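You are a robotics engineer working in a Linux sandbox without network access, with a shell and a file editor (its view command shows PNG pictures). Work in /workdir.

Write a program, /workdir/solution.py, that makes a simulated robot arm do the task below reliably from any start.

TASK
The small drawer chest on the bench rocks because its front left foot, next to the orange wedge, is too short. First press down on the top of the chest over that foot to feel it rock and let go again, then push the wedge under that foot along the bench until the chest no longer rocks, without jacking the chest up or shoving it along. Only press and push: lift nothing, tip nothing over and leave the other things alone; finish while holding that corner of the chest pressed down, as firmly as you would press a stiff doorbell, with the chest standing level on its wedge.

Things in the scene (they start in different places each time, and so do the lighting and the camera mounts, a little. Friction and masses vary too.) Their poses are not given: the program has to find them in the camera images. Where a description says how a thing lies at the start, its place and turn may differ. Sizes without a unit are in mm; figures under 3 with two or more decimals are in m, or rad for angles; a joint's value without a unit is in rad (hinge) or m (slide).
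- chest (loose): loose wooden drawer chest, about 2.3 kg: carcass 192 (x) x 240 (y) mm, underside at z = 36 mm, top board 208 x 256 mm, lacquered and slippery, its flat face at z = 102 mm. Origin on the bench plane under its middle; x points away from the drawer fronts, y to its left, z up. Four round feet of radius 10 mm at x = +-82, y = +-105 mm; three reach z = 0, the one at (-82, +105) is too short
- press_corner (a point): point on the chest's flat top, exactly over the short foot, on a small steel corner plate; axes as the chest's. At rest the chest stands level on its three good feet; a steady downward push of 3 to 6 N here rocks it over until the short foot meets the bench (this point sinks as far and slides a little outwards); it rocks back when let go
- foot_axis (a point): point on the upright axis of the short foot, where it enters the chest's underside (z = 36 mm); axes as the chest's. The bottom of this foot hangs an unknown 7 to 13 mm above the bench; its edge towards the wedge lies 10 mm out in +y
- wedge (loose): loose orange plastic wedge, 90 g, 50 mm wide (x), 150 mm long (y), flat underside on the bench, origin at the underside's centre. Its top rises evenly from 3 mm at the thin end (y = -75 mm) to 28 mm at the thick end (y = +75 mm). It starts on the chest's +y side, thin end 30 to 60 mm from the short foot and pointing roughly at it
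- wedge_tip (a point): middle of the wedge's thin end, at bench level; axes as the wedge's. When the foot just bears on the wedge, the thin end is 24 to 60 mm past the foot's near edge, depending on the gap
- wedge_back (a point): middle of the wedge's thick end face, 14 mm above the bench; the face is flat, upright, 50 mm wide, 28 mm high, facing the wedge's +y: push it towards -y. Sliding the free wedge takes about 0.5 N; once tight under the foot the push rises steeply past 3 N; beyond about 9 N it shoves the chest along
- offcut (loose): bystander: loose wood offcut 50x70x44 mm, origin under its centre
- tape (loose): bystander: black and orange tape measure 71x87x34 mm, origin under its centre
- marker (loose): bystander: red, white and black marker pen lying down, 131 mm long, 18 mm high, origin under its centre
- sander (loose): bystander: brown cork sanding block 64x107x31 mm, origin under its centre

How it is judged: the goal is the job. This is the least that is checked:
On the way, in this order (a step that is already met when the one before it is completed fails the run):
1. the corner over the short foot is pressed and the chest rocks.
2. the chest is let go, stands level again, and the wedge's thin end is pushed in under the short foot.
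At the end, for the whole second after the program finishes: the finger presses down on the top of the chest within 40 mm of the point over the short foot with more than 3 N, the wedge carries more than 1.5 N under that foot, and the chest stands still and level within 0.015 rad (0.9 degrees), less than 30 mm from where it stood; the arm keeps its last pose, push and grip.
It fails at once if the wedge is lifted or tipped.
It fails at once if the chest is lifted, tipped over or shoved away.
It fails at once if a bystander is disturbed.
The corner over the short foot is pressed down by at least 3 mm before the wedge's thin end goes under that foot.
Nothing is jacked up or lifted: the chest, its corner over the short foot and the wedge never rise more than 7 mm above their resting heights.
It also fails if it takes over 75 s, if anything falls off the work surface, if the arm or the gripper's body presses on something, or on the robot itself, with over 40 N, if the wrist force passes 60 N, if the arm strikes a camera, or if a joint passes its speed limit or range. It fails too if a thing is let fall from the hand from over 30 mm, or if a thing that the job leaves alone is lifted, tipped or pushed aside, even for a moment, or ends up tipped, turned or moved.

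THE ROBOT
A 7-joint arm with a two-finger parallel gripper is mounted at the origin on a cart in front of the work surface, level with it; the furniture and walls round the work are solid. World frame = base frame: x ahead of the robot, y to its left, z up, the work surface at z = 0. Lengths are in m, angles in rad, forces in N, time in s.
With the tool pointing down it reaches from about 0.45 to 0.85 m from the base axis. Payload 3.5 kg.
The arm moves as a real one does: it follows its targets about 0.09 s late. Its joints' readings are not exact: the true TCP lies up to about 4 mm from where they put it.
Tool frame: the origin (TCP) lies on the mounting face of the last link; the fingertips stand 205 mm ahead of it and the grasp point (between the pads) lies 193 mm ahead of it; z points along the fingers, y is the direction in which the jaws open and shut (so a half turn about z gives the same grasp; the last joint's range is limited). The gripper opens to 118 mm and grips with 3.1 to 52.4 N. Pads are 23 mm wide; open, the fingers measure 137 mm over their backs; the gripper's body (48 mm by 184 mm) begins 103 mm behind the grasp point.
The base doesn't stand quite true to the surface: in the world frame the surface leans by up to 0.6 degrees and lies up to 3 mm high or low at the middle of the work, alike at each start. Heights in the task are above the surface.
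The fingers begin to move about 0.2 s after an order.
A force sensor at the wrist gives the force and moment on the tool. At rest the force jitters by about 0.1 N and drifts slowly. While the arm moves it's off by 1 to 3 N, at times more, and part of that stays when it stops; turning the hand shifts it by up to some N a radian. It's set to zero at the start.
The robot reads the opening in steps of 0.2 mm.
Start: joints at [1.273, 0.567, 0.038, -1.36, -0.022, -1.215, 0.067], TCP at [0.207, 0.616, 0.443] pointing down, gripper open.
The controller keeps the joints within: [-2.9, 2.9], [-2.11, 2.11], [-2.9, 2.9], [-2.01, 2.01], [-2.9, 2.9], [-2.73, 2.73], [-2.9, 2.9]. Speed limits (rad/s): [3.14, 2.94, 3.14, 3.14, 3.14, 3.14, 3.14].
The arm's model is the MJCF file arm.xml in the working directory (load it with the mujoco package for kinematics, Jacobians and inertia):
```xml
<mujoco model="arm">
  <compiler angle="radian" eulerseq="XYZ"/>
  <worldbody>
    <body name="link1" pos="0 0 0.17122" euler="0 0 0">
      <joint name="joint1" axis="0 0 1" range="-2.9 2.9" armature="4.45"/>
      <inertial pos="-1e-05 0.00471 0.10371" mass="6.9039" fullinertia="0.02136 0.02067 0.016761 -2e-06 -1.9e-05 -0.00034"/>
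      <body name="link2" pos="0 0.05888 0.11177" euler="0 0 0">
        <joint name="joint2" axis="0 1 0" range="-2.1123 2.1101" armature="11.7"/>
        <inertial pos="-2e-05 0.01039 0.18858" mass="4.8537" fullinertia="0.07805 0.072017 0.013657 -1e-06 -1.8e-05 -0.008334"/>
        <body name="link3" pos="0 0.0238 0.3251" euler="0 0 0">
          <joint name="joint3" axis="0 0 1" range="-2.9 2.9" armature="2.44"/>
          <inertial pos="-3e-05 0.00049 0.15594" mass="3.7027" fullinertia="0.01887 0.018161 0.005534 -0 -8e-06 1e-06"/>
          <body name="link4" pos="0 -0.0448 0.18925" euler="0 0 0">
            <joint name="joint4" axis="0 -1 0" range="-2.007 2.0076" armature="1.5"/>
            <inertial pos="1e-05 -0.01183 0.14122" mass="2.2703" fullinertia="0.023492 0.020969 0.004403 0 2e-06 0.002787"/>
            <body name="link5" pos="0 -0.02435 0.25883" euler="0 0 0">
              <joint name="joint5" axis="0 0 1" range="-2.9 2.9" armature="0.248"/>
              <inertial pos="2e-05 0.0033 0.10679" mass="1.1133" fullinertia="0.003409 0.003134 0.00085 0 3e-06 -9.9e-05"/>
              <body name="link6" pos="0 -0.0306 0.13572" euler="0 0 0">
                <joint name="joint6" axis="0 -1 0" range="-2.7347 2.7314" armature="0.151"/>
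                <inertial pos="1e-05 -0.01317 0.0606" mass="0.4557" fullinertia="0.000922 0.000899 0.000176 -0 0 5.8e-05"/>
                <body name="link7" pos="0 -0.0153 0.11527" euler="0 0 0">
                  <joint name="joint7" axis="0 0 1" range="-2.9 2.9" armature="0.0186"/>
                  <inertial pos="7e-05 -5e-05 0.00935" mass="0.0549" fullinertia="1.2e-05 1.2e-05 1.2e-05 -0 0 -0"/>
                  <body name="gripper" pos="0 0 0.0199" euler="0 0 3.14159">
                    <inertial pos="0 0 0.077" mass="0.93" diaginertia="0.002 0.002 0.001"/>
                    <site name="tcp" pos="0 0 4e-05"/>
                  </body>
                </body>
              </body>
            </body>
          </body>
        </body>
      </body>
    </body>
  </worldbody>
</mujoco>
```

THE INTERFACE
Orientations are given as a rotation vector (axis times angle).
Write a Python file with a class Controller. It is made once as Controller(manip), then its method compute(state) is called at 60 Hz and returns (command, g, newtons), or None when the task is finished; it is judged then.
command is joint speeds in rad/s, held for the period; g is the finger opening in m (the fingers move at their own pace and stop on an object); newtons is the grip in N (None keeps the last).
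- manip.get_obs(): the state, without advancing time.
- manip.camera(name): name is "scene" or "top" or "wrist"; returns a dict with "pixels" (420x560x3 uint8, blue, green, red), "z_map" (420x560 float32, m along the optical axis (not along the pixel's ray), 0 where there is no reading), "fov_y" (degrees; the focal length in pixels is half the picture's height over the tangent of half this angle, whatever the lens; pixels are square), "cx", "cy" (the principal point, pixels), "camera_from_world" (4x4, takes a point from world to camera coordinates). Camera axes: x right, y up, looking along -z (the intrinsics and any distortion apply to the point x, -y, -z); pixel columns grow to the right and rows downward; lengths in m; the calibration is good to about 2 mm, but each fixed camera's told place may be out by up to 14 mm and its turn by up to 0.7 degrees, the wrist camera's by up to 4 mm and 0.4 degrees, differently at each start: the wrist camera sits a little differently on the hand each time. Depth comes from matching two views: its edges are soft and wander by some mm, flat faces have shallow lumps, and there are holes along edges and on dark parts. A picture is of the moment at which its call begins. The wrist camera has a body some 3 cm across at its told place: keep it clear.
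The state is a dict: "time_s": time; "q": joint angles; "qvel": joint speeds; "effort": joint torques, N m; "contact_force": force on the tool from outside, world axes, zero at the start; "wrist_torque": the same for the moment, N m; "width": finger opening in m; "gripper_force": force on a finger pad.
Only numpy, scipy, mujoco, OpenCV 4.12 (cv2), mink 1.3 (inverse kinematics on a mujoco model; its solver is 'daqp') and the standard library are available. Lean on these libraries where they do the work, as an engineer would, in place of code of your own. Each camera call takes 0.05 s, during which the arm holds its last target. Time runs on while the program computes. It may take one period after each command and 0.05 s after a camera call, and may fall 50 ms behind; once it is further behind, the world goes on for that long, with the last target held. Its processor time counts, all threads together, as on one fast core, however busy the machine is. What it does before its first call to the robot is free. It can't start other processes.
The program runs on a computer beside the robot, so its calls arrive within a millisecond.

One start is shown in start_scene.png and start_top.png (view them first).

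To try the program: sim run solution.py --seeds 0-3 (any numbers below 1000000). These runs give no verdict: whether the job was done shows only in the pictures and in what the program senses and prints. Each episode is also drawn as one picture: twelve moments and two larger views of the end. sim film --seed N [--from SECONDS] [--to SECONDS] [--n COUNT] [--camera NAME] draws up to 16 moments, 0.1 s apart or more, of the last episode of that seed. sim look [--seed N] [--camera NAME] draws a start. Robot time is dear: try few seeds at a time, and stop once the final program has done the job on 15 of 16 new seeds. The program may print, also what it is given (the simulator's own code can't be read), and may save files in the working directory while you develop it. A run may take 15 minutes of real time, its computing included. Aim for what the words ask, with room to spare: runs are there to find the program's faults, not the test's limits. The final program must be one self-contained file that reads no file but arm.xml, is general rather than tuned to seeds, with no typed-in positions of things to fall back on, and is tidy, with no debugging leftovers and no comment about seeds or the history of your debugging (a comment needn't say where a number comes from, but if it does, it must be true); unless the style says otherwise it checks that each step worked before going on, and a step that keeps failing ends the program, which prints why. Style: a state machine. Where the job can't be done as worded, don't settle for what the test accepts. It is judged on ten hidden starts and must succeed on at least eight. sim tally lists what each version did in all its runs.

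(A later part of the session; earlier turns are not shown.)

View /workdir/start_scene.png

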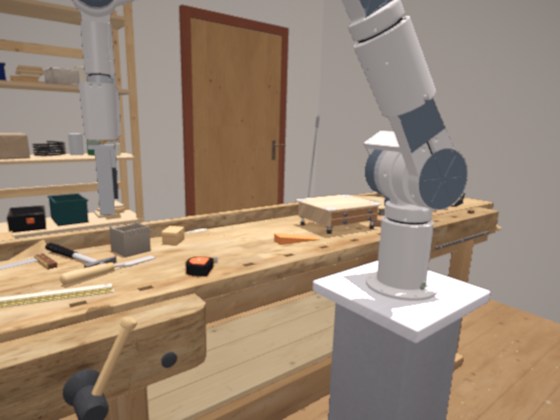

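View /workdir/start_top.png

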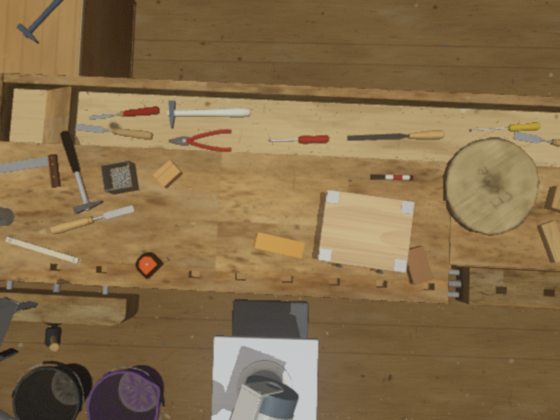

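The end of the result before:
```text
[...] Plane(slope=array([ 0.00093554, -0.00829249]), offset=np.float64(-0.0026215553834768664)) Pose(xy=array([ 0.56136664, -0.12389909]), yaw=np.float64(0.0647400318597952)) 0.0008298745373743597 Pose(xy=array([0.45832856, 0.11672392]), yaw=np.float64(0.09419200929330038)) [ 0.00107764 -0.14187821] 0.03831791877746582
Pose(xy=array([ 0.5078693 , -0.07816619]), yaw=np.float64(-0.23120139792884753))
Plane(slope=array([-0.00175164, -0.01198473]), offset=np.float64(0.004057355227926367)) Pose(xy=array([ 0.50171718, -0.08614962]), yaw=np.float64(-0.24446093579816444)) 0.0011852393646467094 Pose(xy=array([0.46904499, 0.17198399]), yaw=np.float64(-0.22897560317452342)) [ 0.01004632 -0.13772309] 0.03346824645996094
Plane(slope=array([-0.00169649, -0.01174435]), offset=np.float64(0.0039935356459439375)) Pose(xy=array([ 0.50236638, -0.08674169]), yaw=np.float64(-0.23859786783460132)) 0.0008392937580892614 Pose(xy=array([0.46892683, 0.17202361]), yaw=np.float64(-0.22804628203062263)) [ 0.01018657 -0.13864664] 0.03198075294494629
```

```bash
cd /workdir; cat solution.py dev/tail.py > dev/d.py; sim run dev/d.py --seeds 1-2
cat > dev/show.py <<'E'
import pickle,numpy as np,sys
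np.set_printoptions(precision=2,suppress=True,linewidth=160)
log,p=pickle.load(open(f'dev/r_{sys.argv[1]}.pkl','rb'))
n=int(sys.argv[2])
for i,(ph,st,pc,pm) in enumerate(log):
    if i%n==0 and i>n and any(ph.startswith(a) or (a=='end' and ph=='') for a in sys.argv[3:]) and 'look' not in ph:
        print(ph,'%.2f'%st['time_s'],pm*1000,(pm-pc)*1000,np.mean([l[1]['contact_force'] for l in log[i-3:i+1]],0))
E
```

```text
seed 1: ran (40.58 s)
  peaks (forces smoothed over 0.04 s; joint_speed as a share of its limit): {'wrist_N': 11.02, 'joint_speed': 0.31}
  printed:
    [14.7 s] the chest rocks by 7.7 mm
    [31.4 s] the wedge is 37 mm in (expected 28), -3 mm off centre; the chest leans by 0.000 rad
    [38.2 s] the corner sinks 0.0 mm under 9.0 N
    [38.2 s] done
    log 71125200 chest Pose(xy=array([ 0.56173466, -0.12369997]), yaw=np.float64(0.06945686707895322)) now Pose(xy=array([ 0.56169422, -0.12497621]), yaw=np.float64(0.06767872005505055))
seed 2: ran (61.93 s)
  peaks (forces smoothed over 0.04 s; joint_speed as a share of its limit): {'wrist_N': 14.68, 'joint_speed': 0.25}
  printed:
    [15.3 s] the chest rocks by 9.0 mm
    [32.0 s] the wedge is 48 mm in (expected 36), -4 mm off centre; the chest leans by 0.001 rad
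    [42.7 s] PRESS failed: the corner sinks 0.1 mm under 14.1 N
    [49.5 s] PRESS failed: the corner sinks 0.1 mm under 12.0 N
    [59.0 s] PRESS failed: the corner sinks 0.1 mm under 13.9 N
    [59.0 s] stopped: the job is not done
    log e6461800 chest Pose(xy=array([ 0.5845831 , -0.16061434]), yaw=np.float64(-0.21933233815327183)) now Pose(xy=array([ 0.58486245, -0.16103713]), yaw=np.float64(-0.2170192559758131))
seed 1 drawn, picture: /workdir/pics/film_8_1.png
seed 2 drawn, picture: /workdir/pics/film_8_2.png
2 run
```

```bash
cd /workdir; python dev/show.py 71125200 8 push/creep press end | cut -c1-130| tail -n 100; echo; python dev/show.py e6461800 8 push/creep press | awk '$2<43.5'
```

View /workdir/pics/film_8_1.png

```text
push/creep 23.62 [456.88 135.94  11.37] [0.49 0.63 0.49] [ 2.17  2.44 -0.48]
push/creep 23.75 [456.86 135.24  11.32] [0.41 0.59 0.44] [ 2.13  2.42 -0.38]
push/creep 23.88 [456.85 134.48  11.27] [0.33 0.5  0.37] [ 2.29  2.31 -0.24]
push/creep 24.02 [456.92 133.65  11.25] [0.34 0.33 0.36] [ 2.3   2.78 -0.47]
push/creep 24.15 [457.39 133.2   11.55] [0.74 0.54 0.65] [ 1.98  2.1  -0.76]
push/creep 24.28 [457.38 132.59  11.55] [0.66 0.6  0.64] [ 2.12  2.23 -0.34]
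push/creep 24.42 [457.38 131.89  11.5 ] [0.59 0.56 0.59] [ 2.12  2.43 -0.5 ]
push/creep 24.55 [457.39 131.11  11.46] [0.54 0.44 0.54] [ 2.31  2.45 -0.57]
push/creep 24.68 [457.34 130.47  11.41] [0.43 0.46 0.49] [ 2.25  2.54 -0.41]
push/creep 24.82 [457.29 129.83  11.36] [0.31 0.49 0.43] [ 2.33  2.5  -0.5 ]
push/creep 24.95 [457.58 129.27  11.26] [0.54 0.59 0.32] [ 2.22  2.44 -0.42]
push/creep 25.08 [457.66 128.44  11.24] [0.54 0.42 0.3 ] [ 2.4   2.28 -0.31]
push/creep 25.22 [457.8  127.85  11.59] [0.63 0.5  0.64] [ 2.36  2.3  -0.57]
push/creep 25.35 [457.82 127.24  11.6 ] [0.58 0.55 0.65] [ 2.34  2.34 -0.44]
push/creep 25.48 [457.8  126.62  11.56] [0.49 0.6  0.6 ] [ 2.21  2.23 -0.24]
push/creep 25.62 [457.84 125.76  11.53] [0.47 0.4  0.57] [ 2.27  2.44 -0.39]
push/creep 25.75 [458.1  125.21  11.43] [0.66 0.52 0.46] [ 2.45  2.22 -0.6 ]
push/creep 25.88 [458.1  124.58  11.38] [0.59 0.54 0.41] [ 2.42  2.52 -0.32]
push/creep 26.02 [458.06 123.94  11.33] [0.49 0.57 0.35] [ 2.3   2.43 -0.31]
push/creep 26.15 [458.11 123.09  11.31] [0.47 0.38 0.32] [ 2.22  2.12 -0.61]
push/creep 26.28 [458.21 122.49  11.56] [0.51 0.45 0.57] [ 2.41  2.06 -0.99]
push/creep 26.42 [458.27 121.89  11.67] [0.5  0.51 0.68] [ 2.14  2.18 -0.91]
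push/creep 26.55 [458.27 121.27  11.64] [0.43 0.55 0.64] [ 2.15  2.11 -0.62]
push/creep 26.68 [458.65 120.51  11.56] [0.75 0.45 0.55] [ 2.12  2.15 -0.18]
push/creep 26.82 [458.62 119.88  11.51] [0.66 0.49 0.5 ] [ 2.06  2.06 -0.11]
push/creep 26.95 [458.59 119.25  11.47] [0.56 0.52 0.46] [ 2.15  2.37 -0.06]
push/creep 27.08 [458.55 118.61  11.42] [0.45 0.55 0.4 ] [ 2.15  2.36 -0.22]
push/creep 27.22 [458.6  117.77  11.4 ] [0.44 0.37 0.37] [ 2.2   2.03 -0.41]
push/creep 27.35 [458.58 117.13  11.35] [0.35 0.39 0.32] [ 2.19  2.18 -0.33]
push/creep 27.48 [458.7  116.55  11.67] [0.4  0.47 0.63] [ 2.08  2.22 -1.06]
push/creep 27.62 [459.1  116.03  11.69] [0.74 0.62 0.64] [ 2.07  2.3  -0.38]
push/creep 27.75 [459.17 115.19  11.66] [0.74 0.44 0.61] [ 2.09  2.27 -0.34]
push/creep 27.88 [459.16 114.57  11.62] [0.66 0.49 0.57] [ 2.17  2.49 -0.24]
push/creep 28.02 [459.12 113.93  11.58] [0.56 0.51 0.52] [ 2.22  2.4  -0.28]
push/creep 28.15 [459.09 113.3   11.54] [0.47 0.54 0.48] [ 2.55  2.59 -0.08]
push/creep 28.28 [459.16 112.54  11.52] [0.47 0.44 0.45] [2.33 2.68 0.02]
push/creep 28.42 [459.18 112.    11.5 ] [0.43 0.57 0.43] [2.29 3.45 0.98]
push/creep 28.55 [459.38 111.52  11.43] [0.55 0.76 0.35] [1.84 4.44 2.19]
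push/creep 28.68 [459.49 110.95  11.58] [0.61 0.85 0.49] [ 1.69  5.23 -1.69]
press/touch_corner/move 31.53 [488.27  60.26 240.93] [0.26 0.24 1.01] [1.42 1.7  0.36]
press/touch_corner/move 31.67 [488.28  59.9  240.53] [0.48 1.02 2.27] [1.4  1.89 0.07]
press/touch_corner/move 31.80 [488.39  58.21 239.41] [1.23 2.98 6.45] [1.43 1.82 0.33]
press/touch_corner/move 31.93 [489.31  53.98 233.65] [ 3.34  5.43 10.4 ] [1.89 1.91 0.47]
press/touch_corner/move 32.07 [486.89  46.1  221.58] [ 2.61  7.07 12.18] [ 1.27  1.71 -0.26]
press/touch_corner/move 32.20 [484.66  35.66 206.22] [ 2.45  8.26 13.72] [1.48 1.55 0.01]
press/touch_corner/move 32.33 [482.29  23.55 188.44] [ 2.32  8.78 14.31] [1.57 1.85 0.08]
press/touch_corner/move 32.47 [479.86  10.94 169.77] [ 2.09  8.57 13.66] [ 1.21  2.59 -0.7 ]
press/touch_corner/move 32.60 [477.55  -0.89 151.97] [ 1.72  7.69 11.78] [ 2.    1.48 -0.58]
press/touch_corner/move 32.73 [475.6  -10.9  136.76] [1.28 6.2  8.96] [ 1.57  1.26 -0.08]
press/touch_corner/move 32.87 [474.17 -18.27 125.44] [0.83 4.37 5.69] [1.91 1.7  0.11]
press/touch_corner/move 33.00 [473.44 -23.25 118.7 ] [0.57 1.98 2.73] [1.27 1.86 0.47]
press/touch_corner/move 33.13 [473.23 -25.32 116.07] [0.45 0.44 0.86] [ 1.44  1.44 -0.37]
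press/touch_corner/settle/wait 33.27 [473.33 -25.63 115.83] [0.55 0.13 0.63] [ 1.75  1.7  -0.01]
press/touch_corner/settle/wait 33.40 [473.35 -25.7  115.85] [0.57 0.06 0.65] [ 1.6   1.72 -0.06]
press/touch_corner/settle/wait 33.53 [473.35 -25.74 115.85] [0.57 0.02 0.65] [ 1.66  1.74 -0.1 ]
press/touch_corner/settle/wait 33.67 [473.36 -25.76 115.85] [0.57 0.   0.65] [ 1.66  1.7  -0.06]
press/touch_corner/move 33.80 [473.35 -25.77 115.85] [ 0.57 -0.01  0.66] [ 1.72  1.77 -0.11]
press/touch_corner/move 33.93 [473.36 -25.78 115.86] [ 0.58 -0.02  1.2 ] [ 1.57  1.72 -0.06]
press/touch_corner/move 34.07 [473.38 -25.79 115.03] [ 0.59 -0.03  2.06] [ 1.87  1.46 -0.11]
press/touch_corner/move 34.20 [473.12 -25.78 112.83] [ 0.34 -0.02  2.5 ] [ 1.66  1.65 -0.27]
press/touch_corner/move 34.33 [473.16 -25.77 110.  ] [ 0.37 -0.01  2.64] [1.48 1.33 0.02]
press/touch_corner/move 34.47 [473.13 -25.77 107.08] [ 0.35 -0.01  2.17] [ 1.73  1.62 -0.3 ]
press/touch_corner/move 34.60 [473.14 -25.76 104.86] [ 0.35 -0.    1.33] [1.79 1.72 0.17]
press/touch_corner/move 34.73 [473.17 -25.76 103.82] [0.39 0.   0.61] [ 1.78  1.63 -0.11]
press/touch_corner/creep 34.87 [473.22 -26.13 103.71] [ 0.43 -0.36  0.62] [ 1.84  1.52 -0.23]
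press/touch_corner/creep 35.00 [473.26 -26.14 103.68] [ 0.48 -0.38  0.72] [ 1.93  1.53 -0.07]
press/touch_corner/creep 35.13 [473.29 -26.14 103.64] [ 0.51 -0.38  0.82] [ 1.86  1.63 -0.08]
press/touch_corner/creep 35.27 [473.35 -26.36 103.58] [ 0.57 -0.6   0.89] [ 1.72  1.57 -0.04]
press/touch_corner/creep 35.40 [473.19 -26.37 103.08] [ 0.41 -0.6   0.53] [ 1.78  1.76 -0.2 ]
press/touch_corner/creep 35.53 [473.2  -26.36 102.96] [ 0.42 -0.6   0.53] [ 1.7   1.47 -0.06]
press/touch_corner/creep 35.67 [473.24 -26.36 102.92] [ 0.46 -0.6   0.63] [ 1.69  1.61 -0.06]
press/touch_corner/creep 35.80 [473.27 -26.37 102.88] [ 0.49 -0.6   0.73] [1.64 1.63 0.05]
press/touch_corner/creep 35.93 [473.31 -26.37 102.86] [ 0.53 -0.6   0.83] [1.66 1.76 0.02]
press/touch_corner/creep 36.07 [473.26 -26.36 102.56] [ 0.48 -0.6   0.67] [ 1.6   1.72 -0.02]
press/touch_corner/creep 36.20 [473.16 -26.36 102.22] [ 0.38 -0.6   0.47] [ 1.49  1.73 -0.11]
press/touch_corner/creep 36.33 [473.21 -26.37 102.18] [ 0.43 -0.61  0.56] [ 1.52  1.68 -0.12]
press/touch_corner/creep 36.47 [473.24 -26.37 102.15] [ 0.46 -0.61  0.66] [ 1.54  1.6  -0.04]
press/touch_corner/creep 36.60 [473.28 -26.35 102.11] [ 0.5  -0.59  0.75] [ 1.61  1.65 -0.07]
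press/touch_corner/creep 36.73 [473.32 -26.36 102.07] [ 0.54 -0.6   0.85] [ 1.52  1.66 -0.05]
press/touch_corner/creep 36.87 [473.23 -26.36 101.7 ] [ 0.45 -0.6   0.61] [ 1.59  1.55 -0.17]
press/touch_corner/creep 37.00 [473.18 -26.37 101.47] [ 0.4  -0.6   0.51] [1.62 1.49 0.66]
press/touch_corner/creep 37.13 [473.22 -26.36 101.47] [ 0.44 -0.6   0.64] [1.25 1.59 0.9 ]
press/touch_corner/creep 37.27 [473.34 -26.36 101.45] [ 0.56 -0.6   0.76] [1.14 1.59 0.95]
press/touch_corner/creep 37.40 [473.48 -26.36 101.45] [ 0.7  -0.6   0.89] [1.34 1.71 1.08]
press 37.53 [473.53 -26.36 101.38] [ 0.75 -0.59  0.96] [1.46 1.64 1.62]
press/wait 37.67 [473.51 -26.35 101.22] [ 0.73 -0.59  0.84] [1.37 2.58 8.97]
press/wait 37.80 [473.51 -26.35 101.23] [ 0.73 -0.59  0.85] [1.34 2.54 9.03]
press/wait 37.93 [473.51 -26.35 101.22] [ 0.73 -0.59  0.84] [1.32 2.57 8.99]
press/wait 38.07 [473.51 -26.35 101.22] [ 0.73 -0.58  0.84] [1.43 2.52 9.02]
press/wait 38.20 [473.51 -26.35 101.23] [ 0.73 -0.59  0.85] [1.46 2.67 8.97]
 38.33 [473.51 -26.36 101.23] [ 0.73 -0.59  0.85] [1.18 2.62 9.03]
 38.47 [473.51 -26.35 101.23] [ 0.73 -0.58  0.85] [1.25 2.56 9.03]
 38.60 [473.51 -26.35 101.22] [ 0.72 -0.58  0.84] [1.23 2.56 8.96]
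 38.73 [473.51 -26.35 101.23] [ 0.73 -0.59  0.85] [1.32 2.63 9.02]
 38.87 [473.51 -26.34 101.23] [ 0.73 -0.58  0.85] [1.36 2.58 8.98]
 39.00 [473.51 -26.35 101.23] [ 0.73 -0.59  0.85] [1.36 2.6  9.06]
 39.13 [473.51 -26.36 101.23] [ 0.73 -0.6   0.85] [1.27 2.6  9.01]

push/creep 23.48 [566.24 110.37  11.82] [0.58 0.34 0.59] [0.1  0.33 0.11]
push/creep 23.62 [566.24 110.35  11.81] [0.74 0.96 0.58] [0.11 0.31 0.23]
push/creep 23.75 [565.69 109.36  11.57] [0.35 0.62 0.33] [0.29 0.39 0.77]
push/creep 23.88 [565.83 108.7   11.88] [0.65 0.61 0.65] [0.21 0.04 0.25]
push/creep 24.02 [565.72 108.08  11.93] [0.7  0.64 0.69] [-0.    0.17  0.07]
push/creep 24.15 [565.61 107.49  11.91] [0.75 0.69 0.67] [0.35 0.48 0.62]
push/creep 24.28 [565.43 106.86  11.89] [0.73 0.71 0.65] [0.36 0.41 0.56]
push/creep 24.42 [565.24 106.21  11.87] [0.71 0.71 0.62] [0.17 0.23 0.58]
push/creep 24.55 [565.06 105.55  11.85] [0.69 0.7  0.6 ] [0.24 0.24 0.63]
push/creep 24.68 [564.89 104.9   11.85] [0.68 0.69 0.6 ] [0.26 0.16 0.5 ]
push/creep 24.82 [564.73 104.25  11.86] [0.68 0.69 0.6 ] [0.13 0.44 0.44]
push/creep 24.95 [564.57 103.6   11.85] [0.67 0.69 0.59] [0.28 0.46 0.51]
push/creep 25.08 [564.38 102.3   11.89] [0.65 0.03 0.62] [-0.06  0.22 -0.38]
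push/creep 25.22 [564.25 101.63  11.89] [0.68 0.01 0.62] [ 0.34  0.45 -0.34]
push/creep 25.35 [564.11 100.98  11.91] [0.7  0.01 0.64] [-0.02  0.22 -0.62]
push/creep 25.48 [563.96 100.35  11.94] [0.71 0.02 0.66] [-0.21  0.31 -0.33]
push/creep 25.62 [563.81  99.71  11.94] [0.72 0.03 0.66] [-0.    0.2   0.06]
push/creep 25.75 [563.65  99.07  11.95] [0.72 0.04 0.67] [-0.06  0.16  0.06]
push/creep 25.88 [563.49  98.42  11.96] [0.73 0.03 0.67] [ 0.29  0.22 -0.17]
push/creep 26.02 [563.34  97.78  11.96] [0.73 0.04 0.67] [ 0.23  0.17 -0.04]
push/creep 26.15 [563.18  97.12  11.96] [0.73 0.03 0.67] [ 0.22  0.12 -0.1 ]
push/creep 26.28 [563.01  96.48  11.97] [0.73 0.03 0.67] [-0.04  0.05 -0.23]
push/creep 26.42 [562.86  95.83  11.97] [0.73 0.03 0.67] [-0.02  0.16 -0.37]
push/creep 26.55 [562.69  95.17  11.98] [0.73 0.02 0.68] [ 0.02  0.08 -0.4 ]
push/creep 26.68 [562.53  94.53  11.98] [0.73 0.02 0.67] [ 0.03 -0.15 -0.15]
push/creep 26.82 [562.37  93.89  11.98] [0.73 0.03 0.67] [-0.1  -0.17  0.05]
push/creep 26.95 [562.21  93.24  11.98] [0.73 0.03 0.67] [-0.19 -0.04 -0.15]
push/creep 27.08 [562.04  92.59  11.99] [0.73 0.03 0.67] [-0.08  0.24 -0.26]
push/creep 27.22 [561.88  91.94  11.99] [0.73 0.03 0.67] [ 0.11  0.11 -0.36]
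push/creep 27.35 [561.72  91.3   11.99] [0.73 0.03 0.66] [-0.02  0.2  -0.23]
push/creep 27.48 [561.57  90.64  12.  ] [0.73 0.02 0.67] [-0.15  0.   -0.13]
push/creep 27.62 [561.37  90.13  11.99] [0.7  0.15 0.65] [ 0.03 -0.12 -0.21]
push/creep 27.75 [561.19  89.53  11.99] [0.68 0.2  0.66] [0.13 0.48 0.13]
push/creep 27.88 [561.02  88.88  12.  ] [0.67 0.2  0.66] [-0.1   0.17  0.14]
push/creep 28.02 [560.86  88.24  12.  ] [0.67 0.2  0.65] [0.31 0.49 0.07]
push/creep 28.15 [560.6   88.2   11.91] [0.57 0.81 0.56] [0.09 0.15 0.04]
push/creep 28.28 [560.48  87.65  11.91] [0.61 0.9  0.56] [0.23 0.26 0.11]
push/creep 28.42 [560.33  86.99  11.92] [0.62 0.9  0.56] [0.34 0.35 0.19]
push/creep 28.55 [560.16  86.34  11.92] [0.62 0.89 0.56] [0.36 0.34 0.15]
push/creep 28.68 [560.    85.69  11.92] [0.62 0.89 0.56] [0.6  0.21 0.04]
push/creep 28.82 [559.85  85.05  11.92] [0.62 0.9  0.56] [0.49 0.38 0.25]
push/creep 28.95 [559.74  84.47  11.93] [0.67 0.96 0.56] [0.31 0.91 0.04]
push/creep 29.08 [559.64  83.92  11.94] [0.74 1.06 0.56] [ 0.58  1.35 -0.23]
push/creep 29.22 [559.56  83.38  11.95] [0.82 1.17 0.58] [ 0.64  2.29 -0.27]
press/touch_corner/move 32.20 [568.13  37.43 241.02] [0.28 0.41 1.39] [-0.09  0.4  -0.17]
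press/touch_corner/move 32.33 [568.17  36.86 241.02] [1.22 1.58 4.17] [ 0.14  0.53 -0.03]
press/touch_corner/move 32.47 [568.97  34.79 239.72] [4.22 3.75 9.64] [0.05 0.46 0.6 ]
press/touch_corner/move 32.60 [565.55  29.76 230.67] [ 4.4   5.67 11.71] [-0.06  0.03  0.39]
press/touch_corner/move 32.73 [560.92  22.03 217.05] [ 4.61  7.24 12.98] [-0.38  0.    0.13]
press/touch_corner/move 32.87 [555.53  12.18 200.84] [ 4.88  8.27 14.2 ] [-0.75  0.72  0.38]
press/touch_corner/move 33.00 [549.77   1.07 183.09] [ 5.06  8.59 14.76] [-0.48  0.59 -0.1 ]
press/touch_corner/move 33.13 [543.8  -10.34 164.82] [ 4.74  8.07 13.9 ] [-0.46  0.17 -0.88]
press/touch_corner/move 33.27 [538.2  -20.97 147.79] [ 3.98  6.73 11.76] [ 0.61 -0.63 -0.67]
press/touch_corner/move 33.40 [533.6  -29.79 133.55] [2.98 4.86 8.64] [ 0.27  0.33 -0.33]
press/touch_corner/move 33.53 [530.29 -36.02 123.32] [1.87 2.86 5.18] [-0.37 -0.13  0.51]
press/touch_corner/move 33.67 [528.5  -39.48 117.63] [0.99 1.13 2.28] [-0.3   0.06 -0.06]
press/touch_corner/settle/wait 33.80 [527.98 -40.63 115.76] [0.59 0.22 0.77] [-0.04  0.04  0.09]
press/touch_corner/settle/wait 33.93 [528.04 -40.67 115.66] [0.65 0.17 0.67] [0.02 0.04 0.14]
press/touch_corner/settle/wait 34.07 [528.05 -40.68 115.67] [0.66 0.17 0.68] [0.14 0.1  0.23]
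press/touch_corner/settle/wait 34.20 [528.06 -40.67 115.67] [0.67 0.17 0.68] [0.07 0.05 0.13]
press/touch_corner/settle/wait 34.33 [528.05 -40.68 115.67] [0.66 0.17 0.68] [0.13 0.17 0.19]
press/touch_corner/move 34.47 [528.05 -40.68 115.67] [0.66 0.17 0.74] [0.16 0.2  0.12]
press/touch_corner/move 34.60 [527.94 -41.27 115.73] [ 0.54 -0.42  1.6 ] [-0.05  0.32  0.04]
press/touch_corner/move 34.73 [527.71 -41.27 114.41] [ 0.31 -0.43  2.25] [-0.09  0.04 -0.32]
press/touch_corner/move 34.87 [527.67 -41.27 112.03] [ 0.27 -0.42  2.67] [ 0.01 -0.12  0.28]
press/touch_corner/move 35.00 [527.7  -41.27 109.11] [ 0.3  -0.42  2.65] [-0.39  0.37  0.13]
press/touch_corner/move 35.13 [527.69 -41.27 106.3 ] [ 0.29 -0.42  2.07] [-0.13  0.1  -0.22]
press/touch_corner/move 35.27 [527.7  -41.27 104.36] [ 0.3  -0.42  1.21] [ 0.39 -0.06  0.1 ]
press/touch_corner/creep 35.40 [527.74 -41.27 103.62] [ 0.35 -0.43  0.66] [ 0.2   0.07 -0.03]
press/touch_corner/creep 35.53 [527.82 -41.27 103.59] [ 0.42 -0.42  0.75] [0.17 0.09 0.01]
press/touch_corner/creep 35.67 [527.82 -41.63 103.56] [ 0.42 -0.78  0.86] [0.31 0.1  0.02]
press/touch_corner/creep 35.80 [527.84 -41.72 103.53] [ 0.45 -0.87  0.96] [ 0.39  0.15 -0.02]
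press/touch_corner/creep 35.93 [527.84 -41.71 103.36] [ 0.44 -0.87  0.92] [0.47 0.13 0.06]
press/touch_corner/creep 36.07 [527.69 -41.71 102.87] [ 0.3  -0.87  0.57] [0.16 0.21 0.1 ]
press/touch_corner/creep 36.20 [527.72 -41.71 102.79] [ 0.33 -0.86  0.62] [ 0.19  0.28 -0.04]
press/touch_corner/creep 36.33 [527.76 -41.71 102.76] [ 0.37 -0.87  0.73] [ 0.12  0.35 -0.07]
press/touch_corner/creep 36.47 [527.79 -41.71 102.73] [ 0.39 -0.87  0.83] [0.02 0.13 0.03]
press/touch_corner/creep 36.60 [527.82 -41.71 102.71] [ 0.43 -0.87  0.94] [0.14 0.13 0.07]
press/touch_corner/creep 36.73 [527.78 -41.71 102.4 ] [ 0.39 -0.87  0.77] [0.12 0.16 0.12]
press/touch_corner/creep 36.87 [527.68 -41.71 102.03] [ 0.28 -0.87  0.53] [ 0.32  0.23 -0.12]
press/touch_corner/creep 37.00 [527.72 -41.71 101.99] [ 0.32 -0.86  0.62] [0.17 0.28 0.06]
press/touch_corner/creep 37.13 [527.75 -41.71 101.96] [ 0.36 -0.87  0.72] [0.32 0.23 0.09]
press/touch_corner/creep 37.27 [527.78 -41.72 101.93] [ 0.39 -0.87  0.82] [ 0.24  0.21 -0.04]
press/touch_corner/creep 37.40 [527.78 -41.49 101.86] [ 0.39 -0.65  0.9 ] [0.13 0.36 0.14]
press/touch_corner/creep 37.53 [527.78 -41.49 101.63] [ 0.39 -0.64  0.8 ] [0.13 0.19 0.25]
press/touch_corner/creep 37.67 [527.77 -41.4  101.24] [ 0.37 -0.56  0.54] [ 0.14 -0.01  0.58]
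press 37.80 [527.87 -41.04 101.21] [ 0.48 -0.2   0.65] [-0.17 -0.93  2.05]
press 37.93 [527.89 -41.04 101.21] [ 0.5  -0.2   0.78] [-0.58 -0.76  2.37]
press 38.07 [527.92 -41.02 101.16] [ 0.53 -0.18  0.86] [-0.66 -0.28  3.92]
press 38.20 [527.92 -41.02 101.13] [ 0.52 -0.18  0.89] [-0.69  0.13  7.22]
press 38.33 [527.93 -41.02 101.13] [ 0.54 -0.17  0.93] [-0.79  0.16  7.25]
press 38.47 [527.92 -41.02 101.13] [ 0.53 -0.18  0.96] [-0.68  0.14  7.25]
press 38.60 [527.92 -41.02 101.13] [ 0.53 -0.18  1.  ] [-0.67  0.21  7.32]
press 38.73 [527.92 -41.02 101.13] [ 0.53 -0.18  1.04] [-0.78  0.22  7.3 ]
press 38.87 [527.92 -41.02 101.13] [ 0.53 -0.18  1.07] [-0.68  0.17  7.23]
press 39.00 [527.92 -41.01 101.13] [ 0.53 -0.17  1.11] [-0.74  0.17  7.26]
press 39.13 [527.92 -41.02 101.13] [ 0.52 -0.18  1.15] [-0.62  0.17  7.26]
press 39.27 [527.93 -41.02 101.14] [ 0.53 -0.18  1.2 ] [-0.68  0.14  7.31]
press 39.40 [527.93 -41.02 101.13] [ 0.53 -0.18  1.23] [-0.66  0.17  7.27]
press 39.53 [527.92 -41.03 101.13] [ 0.52 -0.18  1.26] [-0.69  0.15  7.22]
press 39.67 [527.94 -41.03 101.12] [ 0.54 -0.18  1.29] [-2.02  0.38  7.98]
press 39.80 [527.94 -41.02 101.13] [ 0.55 -0.18  1.32] [-1.92  0.38  7.98]
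press 39.93 [527.94 -41.02 101.13] [ 0.54 -0.17  1.35] [-2.01  0.46  7.95]
press 40.07 [527.94 -41.03 101.13] [ 0.54 -0.18  1.38] [-2.1   0.34  8.07]
press 40.20 [527.94 -41.02 101.13] [ 0.55 -0.18  1.4 ] [-2.14  0.29  8.04]
press 40.33 [527.93 -41.02 101.12] [ 0.54 -0.18  1.42] [-1.99  0.38  7.92]
press 40.47 [527.94 -41.02 101.12] [ 0.54 -0.18  1.45] [-1.95  0.45  8.09]
press 40.60 [527.94 -41.02 101.13] [ 0.54 -0.18  1.48] [-2.03  0.32  8.05]
press 40.73 [527.94 -41.02 101.13] [ 0.54 -0.17  1.51] [-1.97  0.36  8.1 ]
press 40.87 [527.94 -41.02 101.13] [ 0.54 -0.18  1.54] [-2.07  0.36  7.99]
press 41.00 [527.94 -41.02 101.13] [ 0.54 -0.18  1.56] [-1.99  0.38  8.06]
press/wait 41.13 [527.89 -40.99 101.  ] [ 0.5  -0.15  1.45] [-2.87  1.4  11.78]
press/wait 41.27 [527.88 -40.97 100.97] [ 0.49 -0.12  1.43] [-3.48  2.22 14.16]
press/wait 41.40 [527.89 -40.98 100.98] [ 0.49 -0.14  1.43] [-3.44  2.33 14.3 ]
press/wait 41.53 [527.89 -40.98 100.98] [ 0.49 -0.13  1.43] [-3.4   2.21 14.17]
press/wait 41.67 [527.89 -40.98 100.98] [ 0.5  -0.14  1.44] [-3.5   2.24 14.16]
press/move 41.80 [527.89 -40.98 100.97] [ 0.49 -0.14  1.24] [-3.56  2.31 14.13]
press/move 41.93 [527.89 -40.98 100.98] [ 0.5  -0.13 -0.04] [-3.5   2.29 14.18]
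press/move 42.07 [527.89 -40.97 100.98] [ 0.5  -0.13 -2.71] [-3.47  2.33 14.11]
press/move 42.20 [527.87 -41.02 101.17] [ 0.48 -0.18 -6.09] [0.89 0.96 8.29]
press/move 42.33 [524.63 -40.94 103.5 ] [-2.77 -0.09 -7.33] [ 0.14 -0.1   0.52]
press/move 42.47 [525.17 -40.96 109.09] [-2.23 -0.11 -4.43] [ 0.   -0.11 -0.06]
press/move 42.60 [526.81 -40.98 113.37] [-0.58 -0.14 -1.43] [ 0.19 -0.08  0.22]
press/touch_corner/move 42.73 [527.32 -40.99 114.93] [-0.08 -0.14 -0.05] [-0.18 -0.11 -0.02]
press/touch_corner/move 42.87 [527.52 -41.   115.2 ] [ 0.12 -0.16  0.22] [-0.1   0.05 -0.13]
press/touch_corner/move 43.00 [527.63 -40.98 115.29] [ 0.24 -0.14  0.3 ] [-0.17 -0.14 -0.09]
press/touch_corner/move 43.13 [527.7  -40.99 115.34] [ 0.31 -0.15  0.35] [-0.16  0.05  0.06]
press/touch_corner/move 43.27 [527.73 -40.99 115.36] [ 0.34 -0.15  0.38] [-0.13  0.02 -0.12]
press/touch_corner/settle/wait 43.40 [527.75 -40.99 115.38] [ 0.35 -0.15  0.4 ] [-0.22 -0.11 -0.19]
```

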